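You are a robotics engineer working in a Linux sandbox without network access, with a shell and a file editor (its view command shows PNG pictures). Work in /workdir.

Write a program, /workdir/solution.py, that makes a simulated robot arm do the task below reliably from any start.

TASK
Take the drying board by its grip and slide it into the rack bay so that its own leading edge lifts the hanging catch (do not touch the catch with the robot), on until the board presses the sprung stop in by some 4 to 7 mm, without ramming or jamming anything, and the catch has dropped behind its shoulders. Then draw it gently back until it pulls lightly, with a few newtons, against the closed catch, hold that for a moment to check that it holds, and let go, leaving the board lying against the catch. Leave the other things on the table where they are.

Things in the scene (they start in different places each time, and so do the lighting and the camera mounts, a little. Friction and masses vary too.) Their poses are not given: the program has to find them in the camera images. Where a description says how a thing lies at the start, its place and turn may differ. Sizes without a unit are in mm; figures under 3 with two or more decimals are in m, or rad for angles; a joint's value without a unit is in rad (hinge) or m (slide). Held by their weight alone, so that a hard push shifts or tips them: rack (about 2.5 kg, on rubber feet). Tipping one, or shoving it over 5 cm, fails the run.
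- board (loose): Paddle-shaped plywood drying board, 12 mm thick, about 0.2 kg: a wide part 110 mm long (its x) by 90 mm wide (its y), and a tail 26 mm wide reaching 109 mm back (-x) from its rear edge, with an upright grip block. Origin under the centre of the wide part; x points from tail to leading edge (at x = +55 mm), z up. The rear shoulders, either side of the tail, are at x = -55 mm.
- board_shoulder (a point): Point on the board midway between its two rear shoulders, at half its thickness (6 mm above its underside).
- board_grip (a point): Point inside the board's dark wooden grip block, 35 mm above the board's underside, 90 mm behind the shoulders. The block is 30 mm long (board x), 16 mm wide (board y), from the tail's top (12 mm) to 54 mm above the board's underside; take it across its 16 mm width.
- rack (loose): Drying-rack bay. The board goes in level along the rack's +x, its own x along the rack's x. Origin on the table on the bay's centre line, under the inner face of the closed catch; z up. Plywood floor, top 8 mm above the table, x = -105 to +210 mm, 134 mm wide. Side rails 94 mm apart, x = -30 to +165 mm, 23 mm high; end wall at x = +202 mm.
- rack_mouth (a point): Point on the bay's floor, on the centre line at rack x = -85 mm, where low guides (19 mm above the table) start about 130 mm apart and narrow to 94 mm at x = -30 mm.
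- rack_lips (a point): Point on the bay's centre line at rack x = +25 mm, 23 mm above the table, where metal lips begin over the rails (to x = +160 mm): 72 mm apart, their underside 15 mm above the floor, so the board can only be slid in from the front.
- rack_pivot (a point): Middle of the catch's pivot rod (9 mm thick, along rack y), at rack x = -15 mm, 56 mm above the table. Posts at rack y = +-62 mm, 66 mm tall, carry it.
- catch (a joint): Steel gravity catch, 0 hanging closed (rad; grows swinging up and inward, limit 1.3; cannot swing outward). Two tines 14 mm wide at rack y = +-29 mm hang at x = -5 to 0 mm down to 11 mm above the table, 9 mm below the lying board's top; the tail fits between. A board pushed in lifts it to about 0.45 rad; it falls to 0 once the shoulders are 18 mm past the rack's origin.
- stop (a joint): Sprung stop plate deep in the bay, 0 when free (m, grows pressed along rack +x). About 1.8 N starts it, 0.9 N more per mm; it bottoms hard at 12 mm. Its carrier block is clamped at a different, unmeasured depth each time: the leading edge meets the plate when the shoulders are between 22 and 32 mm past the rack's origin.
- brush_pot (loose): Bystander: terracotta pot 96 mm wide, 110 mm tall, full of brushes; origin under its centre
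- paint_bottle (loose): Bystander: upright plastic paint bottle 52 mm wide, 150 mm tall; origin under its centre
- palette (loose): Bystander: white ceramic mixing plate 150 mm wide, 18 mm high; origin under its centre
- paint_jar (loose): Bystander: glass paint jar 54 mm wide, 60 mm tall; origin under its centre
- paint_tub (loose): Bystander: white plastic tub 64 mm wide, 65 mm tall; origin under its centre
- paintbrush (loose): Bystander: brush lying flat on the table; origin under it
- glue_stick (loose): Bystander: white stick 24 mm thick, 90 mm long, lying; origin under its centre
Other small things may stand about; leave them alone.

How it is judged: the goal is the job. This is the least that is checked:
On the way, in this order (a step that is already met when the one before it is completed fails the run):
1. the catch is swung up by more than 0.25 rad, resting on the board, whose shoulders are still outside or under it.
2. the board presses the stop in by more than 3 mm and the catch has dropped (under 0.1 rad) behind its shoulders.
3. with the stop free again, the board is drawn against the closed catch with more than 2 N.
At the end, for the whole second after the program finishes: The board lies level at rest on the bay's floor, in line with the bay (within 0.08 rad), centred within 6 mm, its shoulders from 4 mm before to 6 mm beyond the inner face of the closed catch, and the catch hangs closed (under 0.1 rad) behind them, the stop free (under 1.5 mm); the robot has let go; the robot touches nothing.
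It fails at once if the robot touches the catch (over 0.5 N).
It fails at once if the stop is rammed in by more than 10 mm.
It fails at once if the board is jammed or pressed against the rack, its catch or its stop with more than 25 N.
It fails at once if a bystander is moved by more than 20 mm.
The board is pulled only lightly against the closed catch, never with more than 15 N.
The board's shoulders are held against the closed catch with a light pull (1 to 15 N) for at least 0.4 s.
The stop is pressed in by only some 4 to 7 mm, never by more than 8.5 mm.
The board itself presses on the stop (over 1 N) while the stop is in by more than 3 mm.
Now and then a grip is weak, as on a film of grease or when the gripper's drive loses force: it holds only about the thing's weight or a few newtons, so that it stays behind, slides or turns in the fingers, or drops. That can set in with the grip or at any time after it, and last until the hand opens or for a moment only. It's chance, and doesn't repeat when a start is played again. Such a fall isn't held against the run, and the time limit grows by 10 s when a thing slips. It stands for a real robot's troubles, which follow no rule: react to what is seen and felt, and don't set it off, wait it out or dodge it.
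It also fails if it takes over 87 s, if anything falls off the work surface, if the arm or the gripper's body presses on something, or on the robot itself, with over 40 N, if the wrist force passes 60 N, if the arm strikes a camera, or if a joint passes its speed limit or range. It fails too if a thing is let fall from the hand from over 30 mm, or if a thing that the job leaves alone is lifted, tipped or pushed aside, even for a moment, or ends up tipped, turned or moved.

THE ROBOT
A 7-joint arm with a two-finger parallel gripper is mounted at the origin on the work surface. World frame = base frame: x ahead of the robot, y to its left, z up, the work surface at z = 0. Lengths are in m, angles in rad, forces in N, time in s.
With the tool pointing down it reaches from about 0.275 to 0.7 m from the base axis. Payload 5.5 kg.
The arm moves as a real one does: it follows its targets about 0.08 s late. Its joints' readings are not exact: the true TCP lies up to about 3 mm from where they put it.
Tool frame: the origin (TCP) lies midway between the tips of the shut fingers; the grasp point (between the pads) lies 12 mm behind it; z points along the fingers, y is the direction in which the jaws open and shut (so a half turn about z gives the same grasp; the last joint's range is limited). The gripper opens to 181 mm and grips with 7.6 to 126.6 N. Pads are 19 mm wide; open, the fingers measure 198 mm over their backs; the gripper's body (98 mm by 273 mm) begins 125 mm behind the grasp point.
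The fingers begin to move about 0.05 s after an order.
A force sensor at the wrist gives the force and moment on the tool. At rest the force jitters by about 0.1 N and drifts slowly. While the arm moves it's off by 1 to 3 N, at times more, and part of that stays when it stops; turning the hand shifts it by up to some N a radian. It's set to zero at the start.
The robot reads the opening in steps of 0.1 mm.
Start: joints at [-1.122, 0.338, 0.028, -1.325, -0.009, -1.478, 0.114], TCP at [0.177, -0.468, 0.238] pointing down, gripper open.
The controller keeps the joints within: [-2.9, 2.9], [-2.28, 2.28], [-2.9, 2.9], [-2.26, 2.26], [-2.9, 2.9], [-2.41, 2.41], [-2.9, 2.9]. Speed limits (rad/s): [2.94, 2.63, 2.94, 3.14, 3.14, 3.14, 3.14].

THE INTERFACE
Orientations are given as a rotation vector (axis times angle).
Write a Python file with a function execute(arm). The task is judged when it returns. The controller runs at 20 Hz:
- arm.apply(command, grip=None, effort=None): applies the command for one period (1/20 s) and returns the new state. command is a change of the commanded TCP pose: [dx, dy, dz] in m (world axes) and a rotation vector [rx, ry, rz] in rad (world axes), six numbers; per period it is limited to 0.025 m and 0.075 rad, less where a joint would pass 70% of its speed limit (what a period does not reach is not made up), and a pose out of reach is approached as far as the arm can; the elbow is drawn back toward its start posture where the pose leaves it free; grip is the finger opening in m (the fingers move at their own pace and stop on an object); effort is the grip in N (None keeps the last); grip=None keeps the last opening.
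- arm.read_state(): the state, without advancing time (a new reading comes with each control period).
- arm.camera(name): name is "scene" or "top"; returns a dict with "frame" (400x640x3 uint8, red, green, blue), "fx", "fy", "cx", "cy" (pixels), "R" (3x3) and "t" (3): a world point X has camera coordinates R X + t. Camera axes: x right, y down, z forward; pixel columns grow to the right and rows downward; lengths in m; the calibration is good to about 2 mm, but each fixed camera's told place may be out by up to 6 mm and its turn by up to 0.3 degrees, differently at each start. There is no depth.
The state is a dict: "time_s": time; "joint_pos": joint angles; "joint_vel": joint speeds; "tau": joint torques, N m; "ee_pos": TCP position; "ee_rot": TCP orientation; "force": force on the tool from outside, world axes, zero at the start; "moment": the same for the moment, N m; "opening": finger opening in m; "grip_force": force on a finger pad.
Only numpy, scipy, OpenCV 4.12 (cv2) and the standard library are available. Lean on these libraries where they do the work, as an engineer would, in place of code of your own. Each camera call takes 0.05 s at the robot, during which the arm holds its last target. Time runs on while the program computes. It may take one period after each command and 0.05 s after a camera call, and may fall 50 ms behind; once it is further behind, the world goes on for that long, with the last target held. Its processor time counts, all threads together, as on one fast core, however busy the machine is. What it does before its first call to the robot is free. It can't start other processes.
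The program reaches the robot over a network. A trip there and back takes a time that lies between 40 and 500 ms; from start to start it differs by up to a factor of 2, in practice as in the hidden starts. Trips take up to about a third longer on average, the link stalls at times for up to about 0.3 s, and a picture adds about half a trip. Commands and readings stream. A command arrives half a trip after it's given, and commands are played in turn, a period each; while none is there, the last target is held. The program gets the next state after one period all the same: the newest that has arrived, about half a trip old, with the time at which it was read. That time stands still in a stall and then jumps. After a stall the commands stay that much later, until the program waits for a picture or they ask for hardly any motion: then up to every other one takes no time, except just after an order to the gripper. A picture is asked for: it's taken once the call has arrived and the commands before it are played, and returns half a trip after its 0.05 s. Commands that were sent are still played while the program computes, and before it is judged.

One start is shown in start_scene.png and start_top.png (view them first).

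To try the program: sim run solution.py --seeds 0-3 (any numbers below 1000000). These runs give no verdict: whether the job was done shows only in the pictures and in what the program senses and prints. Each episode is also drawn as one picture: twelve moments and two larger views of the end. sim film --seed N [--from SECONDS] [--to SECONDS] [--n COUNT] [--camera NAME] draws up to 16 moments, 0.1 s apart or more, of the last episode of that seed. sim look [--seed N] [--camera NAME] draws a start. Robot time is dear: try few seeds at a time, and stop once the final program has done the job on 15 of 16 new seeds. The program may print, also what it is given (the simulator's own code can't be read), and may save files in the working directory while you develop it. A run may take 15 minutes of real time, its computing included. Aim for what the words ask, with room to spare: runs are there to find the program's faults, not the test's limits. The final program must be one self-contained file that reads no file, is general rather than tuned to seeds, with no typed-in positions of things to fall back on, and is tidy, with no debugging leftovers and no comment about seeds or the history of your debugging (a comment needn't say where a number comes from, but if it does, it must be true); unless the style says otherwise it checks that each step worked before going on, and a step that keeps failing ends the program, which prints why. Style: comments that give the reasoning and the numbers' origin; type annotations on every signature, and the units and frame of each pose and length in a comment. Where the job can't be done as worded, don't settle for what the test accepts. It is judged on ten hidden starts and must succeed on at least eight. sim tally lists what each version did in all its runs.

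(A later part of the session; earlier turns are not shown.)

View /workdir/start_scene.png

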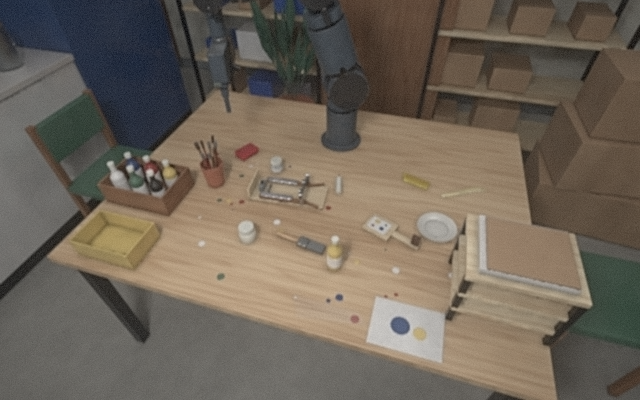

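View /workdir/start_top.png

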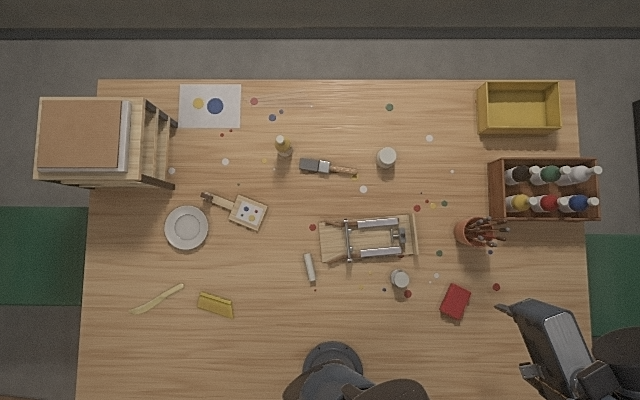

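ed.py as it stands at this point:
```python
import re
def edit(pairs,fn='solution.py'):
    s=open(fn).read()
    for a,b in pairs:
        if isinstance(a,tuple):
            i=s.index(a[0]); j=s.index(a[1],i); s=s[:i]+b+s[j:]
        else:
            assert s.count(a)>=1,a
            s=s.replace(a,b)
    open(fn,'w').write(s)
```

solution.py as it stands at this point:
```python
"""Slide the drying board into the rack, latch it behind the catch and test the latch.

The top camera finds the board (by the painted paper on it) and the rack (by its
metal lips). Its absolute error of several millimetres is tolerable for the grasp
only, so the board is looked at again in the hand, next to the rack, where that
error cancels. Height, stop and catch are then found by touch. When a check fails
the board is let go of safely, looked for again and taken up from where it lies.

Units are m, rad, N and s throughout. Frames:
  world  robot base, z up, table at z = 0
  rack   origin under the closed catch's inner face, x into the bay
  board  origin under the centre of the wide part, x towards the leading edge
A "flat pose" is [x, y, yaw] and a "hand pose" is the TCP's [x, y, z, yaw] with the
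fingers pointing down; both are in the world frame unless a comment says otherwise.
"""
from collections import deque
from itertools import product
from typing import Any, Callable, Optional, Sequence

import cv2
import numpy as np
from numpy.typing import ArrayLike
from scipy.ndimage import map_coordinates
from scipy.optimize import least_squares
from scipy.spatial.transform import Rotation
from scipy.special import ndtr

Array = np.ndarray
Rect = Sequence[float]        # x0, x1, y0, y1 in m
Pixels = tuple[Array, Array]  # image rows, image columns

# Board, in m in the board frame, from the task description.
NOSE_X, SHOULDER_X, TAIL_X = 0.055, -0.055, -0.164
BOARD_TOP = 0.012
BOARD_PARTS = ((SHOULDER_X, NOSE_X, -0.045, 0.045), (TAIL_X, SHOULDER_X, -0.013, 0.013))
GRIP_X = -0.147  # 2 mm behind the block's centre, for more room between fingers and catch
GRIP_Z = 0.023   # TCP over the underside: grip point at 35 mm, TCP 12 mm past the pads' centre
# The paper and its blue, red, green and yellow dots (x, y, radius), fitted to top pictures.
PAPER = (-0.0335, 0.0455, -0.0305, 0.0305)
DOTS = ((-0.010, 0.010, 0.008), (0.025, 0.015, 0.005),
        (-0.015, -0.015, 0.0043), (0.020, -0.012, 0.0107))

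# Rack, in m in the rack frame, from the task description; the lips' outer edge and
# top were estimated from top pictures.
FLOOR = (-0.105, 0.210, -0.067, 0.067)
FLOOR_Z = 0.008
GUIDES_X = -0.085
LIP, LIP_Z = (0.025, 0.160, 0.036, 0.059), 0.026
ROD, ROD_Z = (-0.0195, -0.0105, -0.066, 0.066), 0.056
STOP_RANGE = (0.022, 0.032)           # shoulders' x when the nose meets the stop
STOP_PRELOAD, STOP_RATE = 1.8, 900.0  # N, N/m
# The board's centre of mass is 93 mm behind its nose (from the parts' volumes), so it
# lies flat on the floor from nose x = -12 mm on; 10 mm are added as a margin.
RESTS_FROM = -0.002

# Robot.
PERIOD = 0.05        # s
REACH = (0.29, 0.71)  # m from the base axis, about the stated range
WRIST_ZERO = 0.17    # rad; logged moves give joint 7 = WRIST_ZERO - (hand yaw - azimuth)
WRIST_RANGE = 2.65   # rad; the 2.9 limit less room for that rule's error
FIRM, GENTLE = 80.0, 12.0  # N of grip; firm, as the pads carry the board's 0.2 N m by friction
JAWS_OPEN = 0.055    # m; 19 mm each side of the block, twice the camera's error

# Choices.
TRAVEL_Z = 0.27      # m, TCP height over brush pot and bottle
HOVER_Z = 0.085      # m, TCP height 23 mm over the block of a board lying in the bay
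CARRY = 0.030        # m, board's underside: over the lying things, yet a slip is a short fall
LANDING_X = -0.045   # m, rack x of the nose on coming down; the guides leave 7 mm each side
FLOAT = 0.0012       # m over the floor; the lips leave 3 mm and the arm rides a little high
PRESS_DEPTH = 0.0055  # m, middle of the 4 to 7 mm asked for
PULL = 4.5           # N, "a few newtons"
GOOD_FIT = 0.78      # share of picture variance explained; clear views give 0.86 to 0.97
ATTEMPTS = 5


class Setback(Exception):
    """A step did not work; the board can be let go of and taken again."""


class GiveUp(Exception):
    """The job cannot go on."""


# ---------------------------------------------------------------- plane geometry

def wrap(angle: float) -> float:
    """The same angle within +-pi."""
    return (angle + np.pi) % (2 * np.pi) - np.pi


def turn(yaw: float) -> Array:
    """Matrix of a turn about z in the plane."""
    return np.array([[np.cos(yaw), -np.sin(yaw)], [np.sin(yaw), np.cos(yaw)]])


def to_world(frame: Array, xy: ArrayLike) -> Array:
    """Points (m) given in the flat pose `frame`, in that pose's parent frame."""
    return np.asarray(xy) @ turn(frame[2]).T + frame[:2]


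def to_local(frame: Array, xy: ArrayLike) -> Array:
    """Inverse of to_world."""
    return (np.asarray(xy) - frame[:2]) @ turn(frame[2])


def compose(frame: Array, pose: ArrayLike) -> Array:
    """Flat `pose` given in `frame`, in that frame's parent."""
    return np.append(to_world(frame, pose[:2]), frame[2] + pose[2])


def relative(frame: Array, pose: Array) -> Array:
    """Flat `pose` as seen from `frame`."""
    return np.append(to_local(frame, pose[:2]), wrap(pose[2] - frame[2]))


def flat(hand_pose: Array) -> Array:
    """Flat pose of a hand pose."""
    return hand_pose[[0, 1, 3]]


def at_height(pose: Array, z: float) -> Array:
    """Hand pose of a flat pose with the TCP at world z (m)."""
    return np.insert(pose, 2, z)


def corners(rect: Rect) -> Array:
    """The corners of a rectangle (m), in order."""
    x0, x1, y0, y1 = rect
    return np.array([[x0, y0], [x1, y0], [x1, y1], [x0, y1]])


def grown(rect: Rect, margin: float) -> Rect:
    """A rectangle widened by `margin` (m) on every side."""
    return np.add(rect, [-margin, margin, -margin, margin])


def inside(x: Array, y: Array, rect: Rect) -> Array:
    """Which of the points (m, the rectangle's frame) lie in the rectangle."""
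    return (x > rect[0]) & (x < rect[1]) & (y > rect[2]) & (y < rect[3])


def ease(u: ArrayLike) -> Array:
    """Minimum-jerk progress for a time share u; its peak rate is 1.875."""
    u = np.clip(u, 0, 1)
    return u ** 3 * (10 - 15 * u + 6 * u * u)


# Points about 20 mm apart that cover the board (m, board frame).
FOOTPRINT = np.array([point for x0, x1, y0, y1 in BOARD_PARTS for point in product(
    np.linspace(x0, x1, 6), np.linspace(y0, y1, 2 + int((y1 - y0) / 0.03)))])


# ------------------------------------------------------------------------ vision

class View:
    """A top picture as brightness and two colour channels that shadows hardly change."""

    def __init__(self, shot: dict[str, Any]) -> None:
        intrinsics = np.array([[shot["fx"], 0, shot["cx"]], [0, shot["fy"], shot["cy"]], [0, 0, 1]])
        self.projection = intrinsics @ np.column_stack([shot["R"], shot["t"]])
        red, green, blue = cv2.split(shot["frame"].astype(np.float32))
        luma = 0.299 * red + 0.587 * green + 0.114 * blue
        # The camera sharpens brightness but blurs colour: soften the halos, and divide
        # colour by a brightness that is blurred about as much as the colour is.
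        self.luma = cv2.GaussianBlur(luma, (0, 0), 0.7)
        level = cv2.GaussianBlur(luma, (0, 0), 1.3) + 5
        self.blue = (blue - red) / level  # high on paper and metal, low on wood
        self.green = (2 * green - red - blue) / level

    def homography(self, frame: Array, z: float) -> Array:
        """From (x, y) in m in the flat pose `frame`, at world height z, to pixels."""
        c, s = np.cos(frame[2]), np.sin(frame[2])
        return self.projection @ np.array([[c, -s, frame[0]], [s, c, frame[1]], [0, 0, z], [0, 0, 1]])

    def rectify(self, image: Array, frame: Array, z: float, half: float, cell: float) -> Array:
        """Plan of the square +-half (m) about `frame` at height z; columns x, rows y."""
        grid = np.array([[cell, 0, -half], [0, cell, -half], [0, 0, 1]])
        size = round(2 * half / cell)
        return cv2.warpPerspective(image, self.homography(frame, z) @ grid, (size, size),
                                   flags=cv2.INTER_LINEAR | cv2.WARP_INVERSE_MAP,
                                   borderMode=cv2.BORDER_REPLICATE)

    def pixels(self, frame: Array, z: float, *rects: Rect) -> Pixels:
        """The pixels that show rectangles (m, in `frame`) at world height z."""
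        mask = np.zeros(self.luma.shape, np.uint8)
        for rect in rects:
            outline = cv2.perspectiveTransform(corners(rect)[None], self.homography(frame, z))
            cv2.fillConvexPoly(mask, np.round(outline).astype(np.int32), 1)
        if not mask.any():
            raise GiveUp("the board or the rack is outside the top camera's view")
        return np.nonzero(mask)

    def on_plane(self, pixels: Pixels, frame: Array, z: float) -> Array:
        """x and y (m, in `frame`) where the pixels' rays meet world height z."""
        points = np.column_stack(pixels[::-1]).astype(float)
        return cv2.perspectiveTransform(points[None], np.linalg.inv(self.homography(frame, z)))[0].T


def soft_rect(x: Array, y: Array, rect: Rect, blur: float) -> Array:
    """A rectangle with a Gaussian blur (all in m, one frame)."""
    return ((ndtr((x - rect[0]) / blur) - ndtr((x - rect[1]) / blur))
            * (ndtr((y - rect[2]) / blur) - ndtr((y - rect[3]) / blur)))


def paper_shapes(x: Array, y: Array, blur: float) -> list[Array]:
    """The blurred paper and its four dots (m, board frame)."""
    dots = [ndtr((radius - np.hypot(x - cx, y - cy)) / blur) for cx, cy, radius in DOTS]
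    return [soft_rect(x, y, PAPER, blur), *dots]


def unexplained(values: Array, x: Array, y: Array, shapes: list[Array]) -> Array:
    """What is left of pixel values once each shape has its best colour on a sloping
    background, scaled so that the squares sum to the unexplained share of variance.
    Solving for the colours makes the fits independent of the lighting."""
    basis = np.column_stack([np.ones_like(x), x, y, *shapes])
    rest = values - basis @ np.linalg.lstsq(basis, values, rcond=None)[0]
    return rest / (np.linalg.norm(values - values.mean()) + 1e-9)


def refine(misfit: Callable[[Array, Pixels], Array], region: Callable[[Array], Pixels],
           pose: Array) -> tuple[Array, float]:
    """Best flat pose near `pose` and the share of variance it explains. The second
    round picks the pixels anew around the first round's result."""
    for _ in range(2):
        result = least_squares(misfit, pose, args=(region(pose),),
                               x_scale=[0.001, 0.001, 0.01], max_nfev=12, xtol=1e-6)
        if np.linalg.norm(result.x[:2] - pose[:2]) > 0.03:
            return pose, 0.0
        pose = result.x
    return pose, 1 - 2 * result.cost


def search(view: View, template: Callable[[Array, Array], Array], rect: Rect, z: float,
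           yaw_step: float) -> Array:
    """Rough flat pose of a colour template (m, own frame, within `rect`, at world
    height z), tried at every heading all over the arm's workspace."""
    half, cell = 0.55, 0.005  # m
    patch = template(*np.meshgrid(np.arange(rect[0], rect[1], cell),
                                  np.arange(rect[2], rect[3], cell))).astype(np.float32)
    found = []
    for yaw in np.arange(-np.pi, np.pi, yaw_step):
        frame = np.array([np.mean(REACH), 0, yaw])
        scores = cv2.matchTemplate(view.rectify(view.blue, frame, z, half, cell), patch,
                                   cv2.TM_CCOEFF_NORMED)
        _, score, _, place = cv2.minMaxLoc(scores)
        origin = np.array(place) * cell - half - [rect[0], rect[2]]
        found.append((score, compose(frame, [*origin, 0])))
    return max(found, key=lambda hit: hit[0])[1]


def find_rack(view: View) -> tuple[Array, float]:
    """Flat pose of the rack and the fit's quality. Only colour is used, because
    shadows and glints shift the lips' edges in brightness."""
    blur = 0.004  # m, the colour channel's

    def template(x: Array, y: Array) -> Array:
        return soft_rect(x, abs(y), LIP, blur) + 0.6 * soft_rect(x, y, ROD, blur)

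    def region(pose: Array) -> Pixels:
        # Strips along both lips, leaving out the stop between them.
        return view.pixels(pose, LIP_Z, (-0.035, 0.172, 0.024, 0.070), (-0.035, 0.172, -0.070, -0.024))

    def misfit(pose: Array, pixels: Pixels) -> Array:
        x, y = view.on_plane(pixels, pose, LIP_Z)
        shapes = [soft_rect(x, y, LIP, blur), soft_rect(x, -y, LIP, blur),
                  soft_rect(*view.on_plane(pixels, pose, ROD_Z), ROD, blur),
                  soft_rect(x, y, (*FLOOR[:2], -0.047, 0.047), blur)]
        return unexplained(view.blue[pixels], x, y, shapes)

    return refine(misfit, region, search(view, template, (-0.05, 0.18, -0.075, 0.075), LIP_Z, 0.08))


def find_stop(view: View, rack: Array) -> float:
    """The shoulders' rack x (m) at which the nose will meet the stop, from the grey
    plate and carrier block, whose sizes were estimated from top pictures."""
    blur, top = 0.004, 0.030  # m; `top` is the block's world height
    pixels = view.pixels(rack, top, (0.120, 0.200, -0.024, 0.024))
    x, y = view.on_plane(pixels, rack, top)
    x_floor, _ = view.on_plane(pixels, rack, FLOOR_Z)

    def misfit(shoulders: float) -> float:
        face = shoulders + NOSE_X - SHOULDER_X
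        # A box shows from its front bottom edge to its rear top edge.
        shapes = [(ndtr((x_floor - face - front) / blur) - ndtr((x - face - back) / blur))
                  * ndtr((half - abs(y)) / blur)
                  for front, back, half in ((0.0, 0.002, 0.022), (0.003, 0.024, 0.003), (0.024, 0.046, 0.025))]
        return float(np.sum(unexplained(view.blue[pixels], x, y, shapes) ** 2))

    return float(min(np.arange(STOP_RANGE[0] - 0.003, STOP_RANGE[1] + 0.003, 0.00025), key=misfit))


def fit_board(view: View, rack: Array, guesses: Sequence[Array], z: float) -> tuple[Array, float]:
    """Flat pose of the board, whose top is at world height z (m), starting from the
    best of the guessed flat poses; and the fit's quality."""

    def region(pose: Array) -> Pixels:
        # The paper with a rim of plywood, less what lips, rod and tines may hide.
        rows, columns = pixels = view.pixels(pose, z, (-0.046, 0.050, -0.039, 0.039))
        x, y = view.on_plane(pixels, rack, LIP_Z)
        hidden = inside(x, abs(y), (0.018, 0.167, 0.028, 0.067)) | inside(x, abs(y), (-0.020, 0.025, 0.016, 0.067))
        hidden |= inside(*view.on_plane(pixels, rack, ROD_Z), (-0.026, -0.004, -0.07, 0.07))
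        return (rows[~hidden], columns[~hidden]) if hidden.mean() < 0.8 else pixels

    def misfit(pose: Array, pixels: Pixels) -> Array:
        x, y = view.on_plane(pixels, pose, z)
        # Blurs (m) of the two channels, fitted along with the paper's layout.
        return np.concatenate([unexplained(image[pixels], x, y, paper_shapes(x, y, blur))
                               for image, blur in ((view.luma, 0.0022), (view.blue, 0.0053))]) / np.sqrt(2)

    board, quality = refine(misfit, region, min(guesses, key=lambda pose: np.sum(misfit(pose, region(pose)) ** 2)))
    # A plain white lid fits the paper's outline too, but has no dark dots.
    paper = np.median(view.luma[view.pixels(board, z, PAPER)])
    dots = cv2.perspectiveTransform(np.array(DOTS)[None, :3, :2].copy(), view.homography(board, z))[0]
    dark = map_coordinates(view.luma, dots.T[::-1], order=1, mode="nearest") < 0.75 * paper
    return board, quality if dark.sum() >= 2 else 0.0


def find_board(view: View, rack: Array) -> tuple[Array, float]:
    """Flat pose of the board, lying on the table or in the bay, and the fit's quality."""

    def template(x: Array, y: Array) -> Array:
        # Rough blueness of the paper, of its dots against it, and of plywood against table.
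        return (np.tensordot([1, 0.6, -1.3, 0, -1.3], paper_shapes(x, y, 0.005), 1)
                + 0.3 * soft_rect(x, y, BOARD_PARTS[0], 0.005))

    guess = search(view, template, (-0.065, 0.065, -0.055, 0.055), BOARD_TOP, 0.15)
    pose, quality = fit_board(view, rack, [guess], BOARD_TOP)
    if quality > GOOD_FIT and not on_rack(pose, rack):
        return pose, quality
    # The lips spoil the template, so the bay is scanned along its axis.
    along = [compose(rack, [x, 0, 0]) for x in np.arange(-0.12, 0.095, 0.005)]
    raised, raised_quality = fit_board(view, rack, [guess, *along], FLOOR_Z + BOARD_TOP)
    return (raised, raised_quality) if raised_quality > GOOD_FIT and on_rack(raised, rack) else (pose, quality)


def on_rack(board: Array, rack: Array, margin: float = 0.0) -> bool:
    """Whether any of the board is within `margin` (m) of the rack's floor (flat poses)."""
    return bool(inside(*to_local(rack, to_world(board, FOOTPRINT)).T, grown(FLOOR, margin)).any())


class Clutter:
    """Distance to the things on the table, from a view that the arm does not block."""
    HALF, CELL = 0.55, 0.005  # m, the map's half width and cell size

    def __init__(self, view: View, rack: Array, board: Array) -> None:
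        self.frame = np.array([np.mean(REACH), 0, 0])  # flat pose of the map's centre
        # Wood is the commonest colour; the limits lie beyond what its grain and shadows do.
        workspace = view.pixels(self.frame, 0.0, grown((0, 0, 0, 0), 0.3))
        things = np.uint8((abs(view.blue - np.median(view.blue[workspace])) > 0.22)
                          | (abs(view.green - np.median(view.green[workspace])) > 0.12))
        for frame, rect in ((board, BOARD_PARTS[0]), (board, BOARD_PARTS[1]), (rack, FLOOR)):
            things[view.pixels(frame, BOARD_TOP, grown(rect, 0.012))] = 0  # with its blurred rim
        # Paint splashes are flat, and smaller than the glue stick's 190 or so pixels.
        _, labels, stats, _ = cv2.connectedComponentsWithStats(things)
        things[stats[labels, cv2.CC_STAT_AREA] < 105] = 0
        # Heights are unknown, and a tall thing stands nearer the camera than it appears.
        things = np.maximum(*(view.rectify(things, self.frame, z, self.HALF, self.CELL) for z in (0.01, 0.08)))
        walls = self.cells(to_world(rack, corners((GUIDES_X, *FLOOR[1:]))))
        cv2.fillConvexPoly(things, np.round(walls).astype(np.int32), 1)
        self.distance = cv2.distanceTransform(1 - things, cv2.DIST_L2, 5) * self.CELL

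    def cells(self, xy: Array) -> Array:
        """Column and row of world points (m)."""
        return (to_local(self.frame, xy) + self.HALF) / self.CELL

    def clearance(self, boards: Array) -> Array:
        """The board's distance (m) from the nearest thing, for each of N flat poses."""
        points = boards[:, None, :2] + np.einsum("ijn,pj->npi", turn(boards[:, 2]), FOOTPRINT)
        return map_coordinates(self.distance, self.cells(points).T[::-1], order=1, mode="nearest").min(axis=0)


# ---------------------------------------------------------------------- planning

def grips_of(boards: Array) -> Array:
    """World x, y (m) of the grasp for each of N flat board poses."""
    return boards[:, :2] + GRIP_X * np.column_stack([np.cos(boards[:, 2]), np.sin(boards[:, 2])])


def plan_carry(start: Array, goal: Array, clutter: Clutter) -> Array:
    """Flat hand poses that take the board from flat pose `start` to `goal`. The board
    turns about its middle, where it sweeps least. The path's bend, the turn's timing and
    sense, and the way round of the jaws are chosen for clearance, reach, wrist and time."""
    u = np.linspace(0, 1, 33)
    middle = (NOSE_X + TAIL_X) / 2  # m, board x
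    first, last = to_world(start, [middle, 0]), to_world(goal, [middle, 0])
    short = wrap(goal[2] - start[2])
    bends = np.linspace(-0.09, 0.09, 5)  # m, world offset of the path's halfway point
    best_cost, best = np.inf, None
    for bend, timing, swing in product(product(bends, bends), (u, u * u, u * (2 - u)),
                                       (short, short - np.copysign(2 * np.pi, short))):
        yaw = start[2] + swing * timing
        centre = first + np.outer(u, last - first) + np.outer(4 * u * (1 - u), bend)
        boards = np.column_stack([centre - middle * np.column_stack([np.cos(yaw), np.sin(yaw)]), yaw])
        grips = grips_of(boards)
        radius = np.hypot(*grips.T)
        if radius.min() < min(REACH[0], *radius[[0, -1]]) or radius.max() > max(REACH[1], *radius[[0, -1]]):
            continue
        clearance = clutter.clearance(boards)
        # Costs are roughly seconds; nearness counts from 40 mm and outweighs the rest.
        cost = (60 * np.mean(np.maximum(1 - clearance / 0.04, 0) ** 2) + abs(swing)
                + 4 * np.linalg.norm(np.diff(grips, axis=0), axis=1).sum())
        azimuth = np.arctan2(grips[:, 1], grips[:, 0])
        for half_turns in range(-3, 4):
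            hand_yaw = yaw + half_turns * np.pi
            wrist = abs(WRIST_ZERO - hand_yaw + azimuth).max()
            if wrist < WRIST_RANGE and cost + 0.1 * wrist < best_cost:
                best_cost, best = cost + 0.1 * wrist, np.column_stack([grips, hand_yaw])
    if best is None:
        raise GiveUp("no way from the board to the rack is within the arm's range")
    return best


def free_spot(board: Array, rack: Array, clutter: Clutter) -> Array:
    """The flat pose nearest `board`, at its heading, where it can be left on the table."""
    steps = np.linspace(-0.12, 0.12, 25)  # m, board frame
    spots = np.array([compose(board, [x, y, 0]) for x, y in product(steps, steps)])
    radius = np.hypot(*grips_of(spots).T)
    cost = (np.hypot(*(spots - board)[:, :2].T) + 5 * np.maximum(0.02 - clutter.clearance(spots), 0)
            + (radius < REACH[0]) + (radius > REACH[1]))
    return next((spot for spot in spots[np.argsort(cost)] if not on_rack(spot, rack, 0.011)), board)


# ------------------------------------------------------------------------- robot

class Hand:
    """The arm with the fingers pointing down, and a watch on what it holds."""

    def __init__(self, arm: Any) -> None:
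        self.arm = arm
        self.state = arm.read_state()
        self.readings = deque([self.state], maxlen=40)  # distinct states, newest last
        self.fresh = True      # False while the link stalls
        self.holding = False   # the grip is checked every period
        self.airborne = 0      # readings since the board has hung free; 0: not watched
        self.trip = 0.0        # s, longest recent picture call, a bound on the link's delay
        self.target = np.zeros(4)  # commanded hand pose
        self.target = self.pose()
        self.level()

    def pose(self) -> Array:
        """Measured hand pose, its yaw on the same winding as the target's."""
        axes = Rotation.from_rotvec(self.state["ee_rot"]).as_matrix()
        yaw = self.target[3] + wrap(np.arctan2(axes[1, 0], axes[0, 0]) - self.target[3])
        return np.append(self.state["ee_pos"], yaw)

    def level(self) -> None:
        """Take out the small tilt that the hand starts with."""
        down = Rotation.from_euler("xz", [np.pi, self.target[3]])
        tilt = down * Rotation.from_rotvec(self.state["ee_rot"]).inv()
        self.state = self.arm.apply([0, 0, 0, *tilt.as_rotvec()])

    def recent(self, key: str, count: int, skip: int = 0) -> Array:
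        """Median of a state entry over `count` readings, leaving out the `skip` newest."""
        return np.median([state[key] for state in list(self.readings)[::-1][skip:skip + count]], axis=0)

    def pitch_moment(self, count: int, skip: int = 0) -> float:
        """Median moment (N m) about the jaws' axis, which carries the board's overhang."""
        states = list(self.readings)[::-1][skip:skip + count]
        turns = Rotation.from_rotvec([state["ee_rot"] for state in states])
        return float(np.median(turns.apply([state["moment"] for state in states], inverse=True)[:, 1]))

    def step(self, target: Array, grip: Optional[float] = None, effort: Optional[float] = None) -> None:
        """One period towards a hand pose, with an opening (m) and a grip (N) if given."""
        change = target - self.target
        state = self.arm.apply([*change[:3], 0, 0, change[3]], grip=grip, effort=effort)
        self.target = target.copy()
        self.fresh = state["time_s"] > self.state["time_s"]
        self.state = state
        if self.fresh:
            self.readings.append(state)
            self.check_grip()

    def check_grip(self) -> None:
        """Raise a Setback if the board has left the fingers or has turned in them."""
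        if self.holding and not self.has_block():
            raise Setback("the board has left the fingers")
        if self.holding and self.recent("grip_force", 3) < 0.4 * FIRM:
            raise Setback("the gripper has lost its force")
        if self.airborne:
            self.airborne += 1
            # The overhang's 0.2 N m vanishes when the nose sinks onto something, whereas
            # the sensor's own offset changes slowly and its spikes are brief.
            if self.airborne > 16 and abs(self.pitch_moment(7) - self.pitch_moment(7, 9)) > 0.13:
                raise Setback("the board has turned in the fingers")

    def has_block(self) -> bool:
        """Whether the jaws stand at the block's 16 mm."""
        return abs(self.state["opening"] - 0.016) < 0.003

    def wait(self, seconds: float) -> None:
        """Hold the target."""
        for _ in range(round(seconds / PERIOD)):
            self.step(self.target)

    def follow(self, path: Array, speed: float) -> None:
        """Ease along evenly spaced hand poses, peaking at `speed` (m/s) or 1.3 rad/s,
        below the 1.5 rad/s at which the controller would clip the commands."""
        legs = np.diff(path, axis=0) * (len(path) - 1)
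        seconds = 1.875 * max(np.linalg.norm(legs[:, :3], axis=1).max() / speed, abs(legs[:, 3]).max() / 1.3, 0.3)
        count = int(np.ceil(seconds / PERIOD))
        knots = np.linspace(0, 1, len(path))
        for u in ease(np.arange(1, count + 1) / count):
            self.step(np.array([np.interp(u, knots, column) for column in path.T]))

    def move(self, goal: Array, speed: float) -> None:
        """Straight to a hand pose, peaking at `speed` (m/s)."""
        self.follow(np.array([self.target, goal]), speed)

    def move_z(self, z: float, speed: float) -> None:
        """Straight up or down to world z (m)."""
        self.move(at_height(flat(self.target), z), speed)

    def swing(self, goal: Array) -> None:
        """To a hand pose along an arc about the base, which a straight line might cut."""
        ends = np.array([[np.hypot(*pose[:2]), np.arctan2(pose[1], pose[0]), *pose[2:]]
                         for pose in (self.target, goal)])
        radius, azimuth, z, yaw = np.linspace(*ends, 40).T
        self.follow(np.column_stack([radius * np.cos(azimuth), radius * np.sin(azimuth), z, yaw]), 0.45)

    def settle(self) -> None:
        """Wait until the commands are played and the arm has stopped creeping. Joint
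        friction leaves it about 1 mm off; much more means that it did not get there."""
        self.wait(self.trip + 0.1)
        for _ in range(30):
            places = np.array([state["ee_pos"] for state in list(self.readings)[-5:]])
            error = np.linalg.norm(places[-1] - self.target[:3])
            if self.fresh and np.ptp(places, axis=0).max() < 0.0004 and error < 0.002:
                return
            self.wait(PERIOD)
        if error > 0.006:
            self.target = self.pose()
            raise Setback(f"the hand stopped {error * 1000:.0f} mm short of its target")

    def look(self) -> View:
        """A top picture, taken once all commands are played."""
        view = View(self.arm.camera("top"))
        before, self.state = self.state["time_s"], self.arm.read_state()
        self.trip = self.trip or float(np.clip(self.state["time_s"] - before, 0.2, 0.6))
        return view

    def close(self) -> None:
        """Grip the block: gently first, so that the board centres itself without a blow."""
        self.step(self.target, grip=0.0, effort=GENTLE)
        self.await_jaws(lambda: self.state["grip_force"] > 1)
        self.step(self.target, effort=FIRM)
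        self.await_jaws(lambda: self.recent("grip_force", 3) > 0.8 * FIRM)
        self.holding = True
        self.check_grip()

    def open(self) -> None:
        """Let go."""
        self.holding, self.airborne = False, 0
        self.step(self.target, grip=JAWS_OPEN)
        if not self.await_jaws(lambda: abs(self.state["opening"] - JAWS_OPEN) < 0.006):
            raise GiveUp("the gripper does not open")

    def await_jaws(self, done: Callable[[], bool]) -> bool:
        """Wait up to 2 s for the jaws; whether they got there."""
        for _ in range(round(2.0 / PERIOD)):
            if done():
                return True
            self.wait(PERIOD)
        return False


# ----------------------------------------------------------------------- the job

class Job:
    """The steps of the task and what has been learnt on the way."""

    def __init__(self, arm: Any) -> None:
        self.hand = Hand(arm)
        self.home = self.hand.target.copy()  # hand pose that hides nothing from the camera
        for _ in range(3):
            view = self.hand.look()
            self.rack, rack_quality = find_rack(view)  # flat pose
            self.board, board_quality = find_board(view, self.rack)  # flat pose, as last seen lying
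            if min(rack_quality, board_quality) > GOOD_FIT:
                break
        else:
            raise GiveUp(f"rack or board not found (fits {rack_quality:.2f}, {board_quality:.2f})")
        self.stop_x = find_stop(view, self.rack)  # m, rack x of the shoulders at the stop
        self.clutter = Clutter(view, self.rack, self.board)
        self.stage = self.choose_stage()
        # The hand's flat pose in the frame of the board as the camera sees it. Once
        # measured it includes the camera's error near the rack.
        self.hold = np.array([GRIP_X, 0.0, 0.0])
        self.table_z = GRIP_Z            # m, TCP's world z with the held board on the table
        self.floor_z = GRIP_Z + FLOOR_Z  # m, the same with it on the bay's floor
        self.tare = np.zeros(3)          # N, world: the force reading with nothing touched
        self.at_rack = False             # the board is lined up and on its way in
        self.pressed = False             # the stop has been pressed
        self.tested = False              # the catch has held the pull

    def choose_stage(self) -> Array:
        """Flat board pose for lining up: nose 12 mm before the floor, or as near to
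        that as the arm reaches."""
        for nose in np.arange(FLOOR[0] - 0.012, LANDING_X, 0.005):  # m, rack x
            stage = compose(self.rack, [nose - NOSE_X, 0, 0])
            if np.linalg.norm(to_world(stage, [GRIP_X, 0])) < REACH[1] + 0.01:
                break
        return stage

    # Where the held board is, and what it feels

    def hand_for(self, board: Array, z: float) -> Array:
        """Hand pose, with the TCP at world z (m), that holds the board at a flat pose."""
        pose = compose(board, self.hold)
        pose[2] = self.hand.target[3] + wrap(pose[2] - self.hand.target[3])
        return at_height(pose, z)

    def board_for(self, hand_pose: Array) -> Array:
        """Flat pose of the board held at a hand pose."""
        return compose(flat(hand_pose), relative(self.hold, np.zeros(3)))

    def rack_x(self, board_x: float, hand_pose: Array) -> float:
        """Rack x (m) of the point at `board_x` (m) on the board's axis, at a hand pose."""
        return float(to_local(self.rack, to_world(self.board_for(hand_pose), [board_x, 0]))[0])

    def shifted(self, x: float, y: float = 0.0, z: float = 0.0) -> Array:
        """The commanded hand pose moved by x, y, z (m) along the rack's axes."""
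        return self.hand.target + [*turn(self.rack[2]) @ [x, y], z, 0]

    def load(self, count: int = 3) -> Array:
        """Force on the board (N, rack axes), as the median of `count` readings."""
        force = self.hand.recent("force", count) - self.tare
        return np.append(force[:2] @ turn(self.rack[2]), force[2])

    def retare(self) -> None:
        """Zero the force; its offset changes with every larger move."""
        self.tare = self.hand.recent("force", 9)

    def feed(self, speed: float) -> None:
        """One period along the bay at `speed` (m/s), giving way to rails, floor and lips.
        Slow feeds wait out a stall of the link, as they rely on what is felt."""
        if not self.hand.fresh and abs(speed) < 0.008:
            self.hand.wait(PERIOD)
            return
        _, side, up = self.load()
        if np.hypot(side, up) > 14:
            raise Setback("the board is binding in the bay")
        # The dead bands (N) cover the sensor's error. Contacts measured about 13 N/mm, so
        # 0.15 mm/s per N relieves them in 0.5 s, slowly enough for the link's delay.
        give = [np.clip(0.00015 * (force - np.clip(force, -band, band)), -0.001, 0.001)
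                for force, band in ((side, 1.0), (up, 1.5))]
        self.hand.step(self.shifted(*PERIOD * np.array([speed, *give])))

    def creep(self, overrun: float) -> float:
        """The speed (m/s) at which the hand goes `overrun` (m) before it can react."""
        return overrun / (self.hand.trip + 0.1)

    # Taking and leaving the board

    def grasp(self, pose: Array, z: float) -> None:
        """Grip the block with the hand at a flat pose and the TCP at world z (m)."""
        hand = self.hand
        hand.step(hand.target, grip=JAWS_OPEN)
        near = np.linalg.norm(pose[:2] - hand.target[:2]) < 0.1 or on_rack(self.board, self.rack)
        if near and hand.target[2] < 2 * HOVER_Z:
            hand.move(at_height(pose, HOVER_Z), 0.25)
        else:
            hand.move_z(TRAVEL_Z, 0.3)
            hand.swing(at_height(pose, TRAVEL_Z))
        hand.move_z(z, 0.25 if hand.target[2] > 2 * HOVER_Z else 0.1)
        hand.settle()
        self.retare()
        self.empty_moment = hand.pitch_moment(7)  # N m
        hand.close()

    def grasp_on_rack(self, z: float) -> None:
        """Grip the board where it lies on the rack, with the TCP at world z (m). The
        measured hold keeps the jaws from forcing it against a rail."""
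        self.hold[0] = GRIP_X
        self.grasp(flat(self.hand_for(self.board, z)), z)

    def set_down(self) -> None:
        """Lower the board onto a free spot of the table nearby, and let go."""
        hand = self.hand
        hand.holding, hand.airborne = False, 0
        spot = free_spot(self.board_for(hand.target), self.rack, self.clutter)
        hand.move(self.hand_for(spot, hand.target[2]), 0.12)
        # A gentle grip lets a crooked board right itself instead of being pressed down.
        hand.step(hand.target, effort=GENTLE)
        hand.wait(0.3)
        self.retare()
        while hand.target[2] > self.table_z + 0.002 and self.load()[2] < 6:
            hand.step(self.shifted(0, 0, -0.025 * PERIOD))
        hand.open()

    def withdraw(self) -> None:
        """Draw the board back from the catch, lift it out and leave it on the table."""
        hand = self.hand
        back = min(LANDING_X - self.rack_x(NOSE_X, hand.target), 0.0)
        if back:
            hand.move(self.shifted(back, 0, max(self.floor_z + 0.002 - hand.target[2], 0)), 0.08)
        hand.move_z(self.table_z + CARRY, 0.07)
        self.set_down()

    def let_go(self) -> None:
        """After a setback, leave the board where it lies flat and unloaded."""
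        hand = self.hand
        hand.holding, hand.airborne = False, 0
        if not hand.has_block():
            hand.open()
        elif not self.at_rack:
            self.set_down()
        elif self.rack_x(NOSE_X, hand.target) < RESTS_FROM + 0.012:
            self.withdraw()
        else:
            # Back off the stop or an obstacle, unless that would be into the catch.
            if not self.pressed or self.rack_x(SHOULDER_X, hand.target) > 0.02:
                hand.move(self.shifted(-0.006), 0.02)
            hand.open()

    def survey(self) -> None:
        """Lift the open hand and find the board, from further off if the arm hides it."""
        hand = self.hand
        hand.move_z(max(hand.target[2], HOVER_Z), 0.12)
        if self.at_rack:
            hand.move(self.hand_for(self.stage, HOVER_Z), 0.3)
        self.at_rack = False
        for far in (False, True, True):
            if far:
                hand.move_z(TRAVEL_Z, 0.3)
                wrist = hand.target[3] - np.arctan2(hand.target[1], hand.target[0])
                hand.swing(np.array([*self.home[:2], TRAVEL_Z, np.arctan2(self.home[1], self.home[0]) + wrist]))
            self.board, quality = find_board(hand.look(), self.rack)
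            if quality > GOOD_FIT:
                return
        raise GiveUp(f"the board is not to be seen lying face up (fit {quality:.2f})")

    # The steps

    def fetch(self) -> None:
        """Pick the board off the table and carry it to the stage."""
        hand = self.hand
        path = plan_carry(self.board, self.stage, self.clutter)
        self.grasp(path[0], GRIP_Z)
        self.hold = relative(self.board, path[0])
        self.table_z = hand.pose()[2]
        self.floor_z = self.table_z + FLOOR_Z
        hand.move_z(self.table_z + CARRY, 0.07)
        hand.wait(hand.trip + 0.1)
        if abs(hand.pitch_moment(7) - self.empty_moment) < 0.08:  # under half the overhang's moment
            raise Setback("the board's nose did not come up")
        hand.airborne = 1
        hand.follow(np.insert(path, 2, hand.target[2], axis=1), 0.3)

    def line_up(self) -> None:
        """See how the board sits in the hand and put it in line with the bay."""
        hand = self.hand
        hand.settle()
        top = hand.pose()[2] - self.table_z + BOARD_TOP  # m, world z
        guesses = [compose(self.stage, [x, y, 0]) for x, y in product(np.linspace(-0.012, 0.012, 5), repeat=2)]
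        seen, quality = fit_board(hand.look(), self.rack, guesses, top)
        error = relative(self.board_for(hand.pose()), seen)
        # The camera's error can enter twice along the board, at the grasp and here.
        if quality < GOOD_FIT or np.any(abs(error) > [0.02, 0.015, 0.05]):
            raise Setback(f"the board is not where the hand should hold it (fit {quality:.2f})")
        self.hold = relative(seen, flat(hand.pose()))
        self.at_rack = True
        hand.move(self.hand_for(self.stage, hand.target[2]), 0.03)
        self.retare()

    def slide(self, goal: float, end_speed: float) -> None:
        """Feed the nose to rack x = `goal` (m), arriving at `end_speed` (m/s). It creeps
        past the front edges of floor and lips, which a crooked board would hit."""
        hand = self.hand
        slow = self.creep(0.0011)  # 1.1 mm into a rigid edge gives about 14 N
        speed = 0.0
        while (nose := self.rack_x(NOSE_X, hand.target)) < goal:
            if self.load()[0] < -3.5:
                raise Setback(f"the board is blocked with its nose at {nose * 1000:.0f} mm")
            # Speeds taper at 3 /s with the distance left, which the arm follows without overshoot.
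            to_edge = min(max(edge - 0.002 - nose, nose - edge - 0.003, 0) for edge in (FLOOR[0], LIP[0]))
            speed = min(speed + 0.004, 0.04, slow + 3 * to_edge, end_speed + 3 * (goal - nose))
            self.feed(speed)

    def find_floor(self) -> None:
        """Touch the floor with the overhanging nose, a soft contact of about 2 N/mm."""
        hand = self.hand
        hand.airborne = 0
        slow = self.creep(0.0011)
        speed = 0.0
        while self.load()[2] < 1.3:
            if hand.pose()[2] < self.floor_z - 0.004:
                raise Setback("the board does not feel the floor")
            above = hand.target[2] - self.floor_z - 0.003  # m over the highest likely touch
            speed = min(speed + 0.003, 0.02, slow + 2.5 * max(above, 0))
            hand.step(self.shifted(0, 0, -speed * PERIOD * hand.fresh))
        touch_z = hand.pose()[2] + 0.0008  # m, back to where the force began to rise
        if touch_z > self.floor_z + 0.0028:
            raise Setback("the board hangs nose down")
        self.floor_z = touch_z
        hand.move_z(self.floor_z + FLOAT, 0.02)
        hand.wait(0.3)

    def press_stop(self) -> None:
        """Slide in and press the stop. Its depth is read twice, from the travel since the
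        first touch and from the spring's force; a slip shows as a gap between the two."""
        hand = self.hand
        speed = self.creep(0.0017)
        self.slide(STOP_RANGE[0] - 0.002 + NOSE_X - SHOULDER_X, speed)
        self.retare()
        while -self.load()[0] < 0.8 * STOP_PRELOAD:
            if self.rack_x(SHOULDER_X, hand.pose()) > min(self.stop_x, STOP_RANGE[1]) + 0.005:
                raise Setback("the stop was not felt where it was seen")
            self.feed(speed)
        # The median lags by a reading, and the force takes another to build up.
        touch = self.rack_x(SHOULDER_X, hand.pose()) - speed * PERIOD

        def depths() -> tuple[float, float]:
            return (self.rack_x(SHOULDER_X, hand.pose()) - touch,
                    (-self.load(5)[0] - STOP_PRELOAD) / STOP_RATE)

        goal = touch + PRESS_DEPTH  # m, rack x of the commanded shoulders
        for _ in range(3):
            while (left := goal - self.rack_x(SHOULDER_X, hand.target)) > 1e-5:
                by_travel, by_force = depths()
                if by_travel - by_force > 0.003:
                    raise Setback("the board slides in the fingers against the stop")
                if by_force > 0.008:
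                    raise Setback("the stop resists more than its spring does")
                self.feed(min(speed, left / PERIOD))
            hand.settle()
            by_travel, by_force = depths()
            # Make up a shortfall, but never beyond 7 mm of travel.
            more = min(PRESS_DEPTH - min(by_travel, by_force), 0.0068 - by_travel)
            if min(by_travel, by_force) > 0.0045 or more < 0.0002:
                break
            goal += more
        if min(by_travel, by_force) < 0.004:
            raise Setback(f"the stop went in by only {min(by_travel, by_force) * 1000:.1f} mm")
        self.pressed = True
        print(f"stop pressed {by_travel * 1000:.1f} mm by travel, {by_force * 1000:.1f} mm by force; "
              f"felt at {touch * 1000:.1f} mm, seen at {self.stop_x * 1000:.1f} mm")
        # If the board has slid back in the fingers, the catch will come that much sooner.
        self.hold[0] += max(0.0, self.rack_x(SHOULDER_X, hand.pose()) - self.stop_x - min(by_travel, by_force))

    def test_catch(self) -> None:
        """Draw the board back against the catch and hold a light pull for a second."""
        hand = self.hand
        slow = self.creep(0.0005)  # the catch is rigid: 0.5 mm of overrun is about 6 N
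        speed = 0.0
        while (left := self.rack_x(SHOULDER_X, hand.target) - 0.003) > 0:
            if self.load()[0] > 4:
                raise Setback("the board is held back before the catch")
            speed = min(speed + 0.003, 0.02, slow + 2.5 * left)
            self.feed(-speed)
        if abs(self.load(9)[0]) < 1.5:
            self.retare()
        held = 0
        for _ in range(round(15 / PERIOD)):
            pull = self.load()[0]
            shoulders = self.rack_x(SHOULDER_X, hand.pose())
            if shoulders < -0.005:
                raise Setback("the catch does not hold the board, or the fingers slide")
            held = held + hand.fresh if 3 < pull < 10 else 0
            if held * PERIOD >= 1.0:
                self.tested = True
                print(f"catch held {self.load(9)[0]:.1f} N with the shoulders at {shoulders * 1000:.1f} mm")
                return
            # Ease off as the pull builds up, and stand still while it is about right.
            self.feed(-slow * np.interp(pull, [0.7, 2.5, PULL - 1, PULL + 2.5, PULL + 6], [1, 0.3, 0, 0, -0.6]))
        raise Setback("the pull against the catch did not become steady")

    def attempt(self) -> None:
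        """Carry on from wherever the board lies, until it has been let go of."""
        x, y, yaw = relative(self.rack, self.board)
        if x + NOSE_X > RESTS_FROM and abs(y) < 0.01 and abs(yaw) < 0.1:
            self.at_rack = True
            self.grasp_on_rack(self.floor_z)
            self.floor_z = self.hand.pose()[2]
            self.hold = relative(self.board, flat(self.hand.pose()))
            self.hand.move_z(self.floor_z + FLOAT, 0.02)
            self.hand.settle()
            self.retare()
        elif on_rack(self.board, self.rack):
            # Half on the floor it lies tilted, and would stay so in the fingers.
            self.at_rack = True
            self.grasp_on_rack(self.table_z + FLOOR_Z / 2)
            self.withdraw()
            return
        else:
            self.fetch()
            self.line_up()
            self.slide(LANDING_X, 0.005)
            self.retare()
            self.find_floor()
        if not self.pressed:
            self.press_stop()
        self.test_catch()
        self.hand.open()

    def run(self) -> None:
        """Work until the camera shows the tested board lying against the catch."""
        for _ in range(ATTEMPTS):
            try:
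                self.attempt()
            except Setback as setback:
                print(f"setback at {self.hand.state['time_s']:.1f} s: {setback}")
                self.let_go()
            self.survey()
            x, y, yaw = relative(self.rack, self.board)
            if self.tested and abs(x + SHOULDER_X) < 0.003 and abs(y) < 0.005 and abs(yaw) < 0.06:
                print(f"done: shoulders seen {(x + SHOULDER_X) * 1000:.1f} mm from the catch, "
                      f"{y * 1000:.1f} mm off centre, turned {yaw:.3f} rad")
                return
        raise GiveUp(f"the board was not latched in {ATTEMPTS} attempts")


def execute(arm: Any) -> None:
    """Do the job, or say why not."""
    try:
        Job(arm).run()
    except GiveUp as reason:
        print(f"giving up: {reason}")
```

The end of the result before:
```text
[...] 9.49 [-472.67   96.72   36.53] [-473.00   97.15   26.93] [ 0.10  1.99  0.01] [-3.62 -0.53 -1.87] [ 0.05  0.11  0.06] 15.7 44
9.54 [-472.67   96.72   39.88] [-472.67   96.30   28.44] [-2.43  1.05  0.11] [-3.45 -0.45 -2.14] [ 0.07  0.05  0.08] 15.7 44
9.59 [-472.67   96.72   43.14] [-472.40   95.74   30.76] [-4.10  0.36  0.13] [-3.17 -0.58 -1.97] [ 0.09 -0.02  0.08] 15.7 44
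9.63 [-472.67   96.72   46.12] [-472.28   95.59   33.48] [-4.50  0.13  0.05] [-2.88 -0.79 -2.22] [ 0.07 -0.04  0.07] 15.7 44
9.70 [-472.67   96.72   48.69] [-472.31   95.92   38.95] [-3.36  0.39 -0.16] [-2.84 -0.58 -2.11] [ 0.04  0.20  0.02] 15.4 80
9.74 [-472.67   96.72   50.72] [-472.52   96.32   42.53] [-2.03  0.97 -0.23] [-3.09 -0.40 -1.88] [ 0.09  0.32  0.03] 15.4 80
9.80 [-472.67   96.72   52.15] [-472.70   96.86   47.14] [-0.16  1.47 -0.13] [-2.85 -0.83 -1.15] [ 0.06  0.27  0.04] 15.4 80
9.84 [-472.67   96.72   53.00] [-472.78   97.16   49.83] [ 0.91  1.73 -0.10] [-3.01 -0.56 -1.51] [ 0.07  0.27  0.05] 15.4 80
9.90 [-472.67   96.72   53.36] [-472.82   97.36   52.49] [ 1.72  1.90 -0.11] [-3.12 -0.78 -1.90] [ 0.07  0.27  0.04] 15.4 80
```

```bash
cd /workdir; cat > e2.py <<'E'
from ed import edit
edit([
("FIRM, GENTLE = 80.0, 12.0  # N of grip; firm, as the pads carry the board's 0.2 N m by friction",
 "FIRM, GENTLE = 100.0, 12.0  # N of grip; firm, as the pads carry the overhang by friction\nOVERHANG = 0.22      # N m about the grip: 2 N of weight, 0.11 m ahead of it"),
("TRAVEL_Z = 0.27      # m, TCP height over brush pot and bottle",
 "# Long swings go at this TCP radius and height (m): over the brushes, yet with the elbow\n# well bent, which at that height it is only out to about 0.6 m.\nTRAVEL_R, TRAVEL_Z = 0.45, 0.26"),
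("FLOAT = 0.0012       # m over the floor; the lips leave 3 mm and the arm rides a little high",
 "FLOAT = 0.001        # m of air under the nose; the lips leave 3 mm, and the arm rides 0.4 mm high\nSAG = 0.0008         # m that the nose sinks as the grip takes the overhang (measured by touch)"),
('''    """Minimum-jerk progress for a time share u; its peak rate is 1.875."""
    u = np.clip(u, 0, 1)
    return u ** 3 * (10 - 15 * u + 6 * u * u)''','''    """A smooth step from 0 to 1 as u goes from 0 to 1."""
    return np.sin(np.pi / 2 * np.clip(u, 0, 1)) ** 2'''),
('''        face = shoulders + NOSE_X - SHOULDER_X
''','''        face = shoulders + NOSE_X - SHOULDER_X + 0.0014  # the fit's bias, calibrated by touch
'''),
('''        self.airborne = 0      # readings since the board has hung free; 0: not watched
        self.trip = 0.0        # s, longest recent picture call, a bound on the link's delay
''','''        self.overhang: Optional[Overhang] = None  # set while the board should hang free
        self.trip = 0.6        # s, the quickest picture call so far: the link's delay
'''),
(("    def recent(self","    def step("),'''    def recent(self, key: str, count: int) -> Array:
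        """Median of a state entry over the last `count` readings."""
        return np.median([state[key] for state in list(self.readings)[-count:]], axis=0)

    def pitch_moment(self) -> float:
        """Moment (N m) about the jaws' axis; a median, as the joints' stick-slip causes spikes."""
        states = list(self.readings)[-7:]
        turns = Rotation.from_rotvec([state["ee_rot"] for state in states])
        return float(np.median(turns.apply([state["moment"] for state in states], inverse=True)[:, 1]))

'''),
("0.4 * FIRM","0.75 * FIRM"),("> 0.8 * FIRM","> 0.9 * FIRM"),
(("        if self.airborne:","    def has_block"),'''        if self.overhang and self.overhang.lost(self.pitch_moment(), self.recent("ee_pos", 7)[2]):
            raise Setback("the board has turned in the fingers")

'''),
('''class Hand:''','''class Overhang:
    """Watches the moment of the hanging board, which vanishes when its nose sinks or stays down."""

    def __init__(self, empty: float, sign: float, table_z: float) -> None:
        # `empty`: the reading (N m) before the grip; `table_z`: the TCP's world z (m) then.
        self.sign, self.table_z = sign, table_z
        self.expected = empty + sign * OVERHANG

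    def lost(self, moment: float, z: float) -> bool:
        """Whether over half the moment (N m) is missing with the TCP at world z (m)."""
        if z < self.table_z + 0.005:
            return False
        missing = self.sign * (self.expected - moment)
        self.expected += 0.03 * (moment - self.expected)  # follows the sensor's drift as the hand turns
        return missing > 0.6 * OVERHANG


class Hand:'''),
(("    def follow(self","    def settle"),'''    def follow(self, path: Array, speed: float, accel: float = 0.7) -> None:
        """Go along hand poses within `speed` (m/s) and `accel` (m/s2), and within 1.3 rad/s,
        which is below the 1.5 rad/s at which the controller would clip the commands."""
        legs = np.diff(path, axis=0) * (len(path) - 1)
        length, angle = np.linalg.norm(legs[:, :3], axis=1).max(), abs(legs[:, 3]).max()
        cruise = max(length / speed, angle / 1.3)  # s for the whole path at full speed
        push = np.pi / 2 * max(length / accel, angle / 2.5)  # s2; ramp time * cruise time
        ramp = max(push / max(cruise, np.sqrt(push), 1e-6), 0.25)  # s
        total = max(cruise, ramp) + ramp
        times = np.arange(PERIOD / 2, total, PERIOD)
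        progress = np.cumsum(ease(np.minimum(times, total - times) / ramp))
        knots = np.linspace(0, progress[-1], len(path))
        for reached in progress:
            self.step(np.array([np.interp(reached, knots, column) for column in path.T]))

    def move(self, goal: Array, speed: float) -> None:
        """Straight to a hand pose at up to `speed` (m/s)."""
        self.follow(np.array([self.target, goal]), speed)

    def move_z(self, z: float, speed: float) -> None:
        """Straight up or down to world z (m) at up to `speed` (m/s)."""
        self.move(at_height(flat(self.target), z), speed)

    def swing(self, goal: Array) -> None:
        """To a hand pose on an arc about the base, by way of the travel radius and height."""
        first, last = (np.array([np.hypot(*pose[:2]), pose[2]]) for pose in (self.target, goal))
        travel = np.array([TRAVEL_R, TRAVEL_Z])
        u = np.linspace(0, 1, 60)
        radius, z = (travel + np.outer(1 - ease(2 * u), first - travel) + np.outer(ease(2 * u - 1), last - travel)).T
        azimuth = np.linspace(azimuth_of(self.target), azimuth_of(goal), len(u))
        yaw = np.linspace(self.target[3], goal[3], len(u))
        path = np.column_stack([radius * np.cos(azimuth), radius * np.sin(azimuth), z, yaw])
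        # Space the poses evenly, a radian counting as 0.3 m, so that the pace is even.
        along = np.append(0, np.cumsum(np.linalg.norm(np.diff(path, axis=0) * [1, 1, 1, 0.3], axis=1)))
        self.follow(np.column_stack([np.interp(u * along[-1], along, column) for column in path.T]), 0.4)

'''),
('''def corners(''','''def azimuth_of(pose: Array) -> float:
    """Direction (rad) of a world pose from the robot's base."""
    return float(np.arctan2(pose[1], pose[0]))


def corners('''),
("self.trip = self.trip or float(np.clip(self.state[\"time_s\"] - before, 0.2, 0.6))","self.trip = float(np.clip(self.state[\"time_s\"] - before, 0.2, self.trip))"),
("self.holding, self.airborne = False, 0","self.holding, self.overhang = False, None"),
("hand.holding, hand.airborne = False, 0","hand.holding, hand.overhang = False, None"),
("hand.airborne = 0","hand.overhang = None"),
("        self.home = self.hand.target.copy()  # hand pose that hides nothing from the camera\n",
 "        self.home_azimuth = azimuth_of(self.hand.target)  # rad; from there the arm hides nothing\n"),
(("    def grasp(self","    def grasp_on_rack"),'''    def grasp(self, pose: Array, z: float) -> float:
        """Grip the block with the hand at a flat pose and the TCP at world z (m). Returns
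        the empty hand's pitch moment (N m) there."""
        hand = self.hand
        hand.step(hand.target, grip=JAWS_OPEN)
        if hand.target[2] > 2 * HOVER_Z:
            hand.swing(at_height(pose, HOVER_Z))
        else:
            hand.move(at_height(pose, HOVER_Z), 0.25)
        hand.move_z(z, 0.08)
        hand.settle()
        empty = hand.pitch_moment()
        hand.close()
        return empty

'''),
(("        for far in (False","            self.board, quality = find_board(hand.look()"),'''        for aside in (0.0, 0.8, 0.6):  # rad to swing towards the start
            if aside:
                azimuth = max(azimuth_of(hand.target) - aside, self.home_azimuth)
                yaw = hand.target[3] + azimuth - azimuth_of(hand.target)  # the wrist stays as it is
                hand.swing(np.array([TRAVEL_R * np.cos(azimuth), TRAVEL_R * np.sin(azimuth), TRAVEL_Z, yaw]))
'''),
(("        self.grasp(path[0]","    def line_up"),'''        self.hold = relative(self.board, path[0])
        empty = self.grasp(path[0], GRIP_Z)
        self.table_z = hand.pose()[2]
        self.floor_z = self.table_z + FLOOR_Z + SAG
        hand.overhang = Overhang(empty, -np.sign(np.cos(self.hold[2])), self.table_z)
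        hand.move_z(self.table_z + CARRY, 0.04)
        # Harder acceleration would look like a loss of the overhang's moment.
        hand.follow(np.insert(path, 2, hand.target[2], axis=1), 0.2, accel=0.2)

'''),
("self.floor_z = GRIP_Z + FLOOR_Z  # m, the same with it on the bay's floor","self.floor_z = GRIP_Z + FLOOR_Z  # m, the same with its hanging nose on the bay's floor"),
("hand.pose()[2] < self.floor_z - 0.004","hand.pose()[2] < self.floor_z - 0.0045"),
("hand.target[2] - self.floor_z - 0.003  #","hand.target[2] - self.floor_z - 0.0025  #"),
("self.floor_z + 0.0028","self.floor_z + 0.0025"),
("""            self.grasp_on_rack(self.floor_z)
            self.floor_z = self.hand.pose()[2]
""","""            self.grasp_on_rack(self.floor_z - SAG)
            self.floor_z = self.hand.pose()[2] + SAG
"""),
("slow = self.creep(0.0005)  # the catch is rigid: 0.5 mm of overrun is about 6 N","slow = self.creep(0.0004)  # the catch is rigid: 0.4 mm of overrun is about 5 N"),
("[0.7, 2.5, PULL - 1, PULL + 2.5, PULL + 6], [1, 0.3, 0, 0, -0.6]","[0.6, 1.5, PULL - 1, PULL + 3, PULL + 6], [1, 0.3, 0, 0, -0.6]"),
("held = held + hand.fresh if 3 < pull < 10 else 0","held = held + hand.fresh if 2.8 < pull < 10 else 0"),
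])
E
python3 e2.py; cat solution.py wrap.py > dev.py; sim run dev.py --seeds 4-7
```

```text
seed 4: ran (42.02 s, 0.29 s of it while the program computed)
  peaks (forces smoothed over 0.04 s; joint_speed as a share of its limit): {'wrist_N': 6.77, 'joint_speed': 0.29}
  printed:
    stop pressed 5.0 mm by travel, 4.9 mm by force; felt at 30.5 mm, seen at 32.5 mm
    catch held 5.3 N with the shoulders at -0.4 mm
    done: shoulders seen -0.5 mm from the catch, -0.5 mm off centre, turned -0.003 rad
    logs/r61722043.pkl trip 0.20 floor-table 8.5 hold [-0.1429  0.0051 -3.1355]
    __init__@0.0 fetch@0.3 line_up@11.4 slide@12.9 find_floor@17.4 press_stop@20.9 test_catch@31.2 survey@38.2
seed 5: ran (41.67 s, 0.25 s of it while the program computed)
  peaks (forces smoothed over 0.04 s; joint_speed as a share of its limit): {'wrist_N': 6.35, 'joint_speed': 0.34}
  printed:
    stop pressed 5.3 mm by travel, 5.2 mm by force; felt at 22.9 mm, seen at 22.3 mm
    catch held 5.1 N with the shoulders at -0.2 mm
    done: shoulders seen 1.0 mm from the catch, -0.4 mm off centre, turned 0.003 rad
    logs/r62680710.pkl trip 0.24 floor-table 8.5 hold [-1.4350e-01  7.0000e-04 -3.1378e+00]
    __init__@0.0 fetch@0.5 line_up@10.6 slide@12.7 find_floor@17.6 press_stop@21.3 test_catch@30.8 survey@37.8
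seed 6: ran (49.29 s, 0.52 s of it while the program computed)
  peaks (forces smoothed over 0.04 s; joint_speed as a share of its limit): {'wrist_N': 19.59, 'joint_speed': 0.31}
  printed:
    setback at 7.8 s: the board has turned in the fingers
    stop pressed 5.5 mm by travel, 5.0 mm by force; felt at 27.3 mm, seen at 28.3 mm
    catch held 5.5 N with the shoulders at -1.5 mm
    done: shoulders seen -0.5 mm from the catch, 1.1 mm off centre, turned 0.005 rad
    logs/r47620278.pkl trip 0.20 floor-table 8.6 hold [-0.1532  0.0035 -0.0095]
    __init__@0.0 fetch@0.4 let_go@7.8 survey@10.3 fetch@11.5 line_up@18.4 slide@19.8 find_floor@24.4 press_stop@27.9 test_catch@38.0 survey@45.6
seed 7: ran (39.94 s, 0.31 s of it while the program computed)
  peaks (forces smoothed over 0.04 s; joint_speed as a share of its limit): {'wrist_N': 6.82, 'joint_speed': 0.22}
  printed:
    stop pressed 5.3 mm by travel, 5.2 mm by force; felt at 26.9 mm, seen at 29.5 mm
    catch held 5.6 N with the shoulders at -0.6 mm
    done: shoulders seen -0.1 mm from the catch, 1.7 mm off centre, turned 0.001 rad
    logs/r58391900.pkl trip 0.20 floor-table 9.1 hold [-0.1459  0.0034  3.1302]
    __init__@0.0 fetch@0.4 line_up@9.7 slide@11.4 find_floor@16.1 press_stop@19.6 test_catch@29.3 survey@36.2
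seed 4 drawn, picture: /workdir/pics/film_20_4.png
seed 5 drawn, picture: /workdir/pics/film_20_5.png
seed 6 drawn, picture: /workdir/pics/film_20_6.png
seed 7 drawn, picture: /workdir/pics/film_20_7.png
4 run
```

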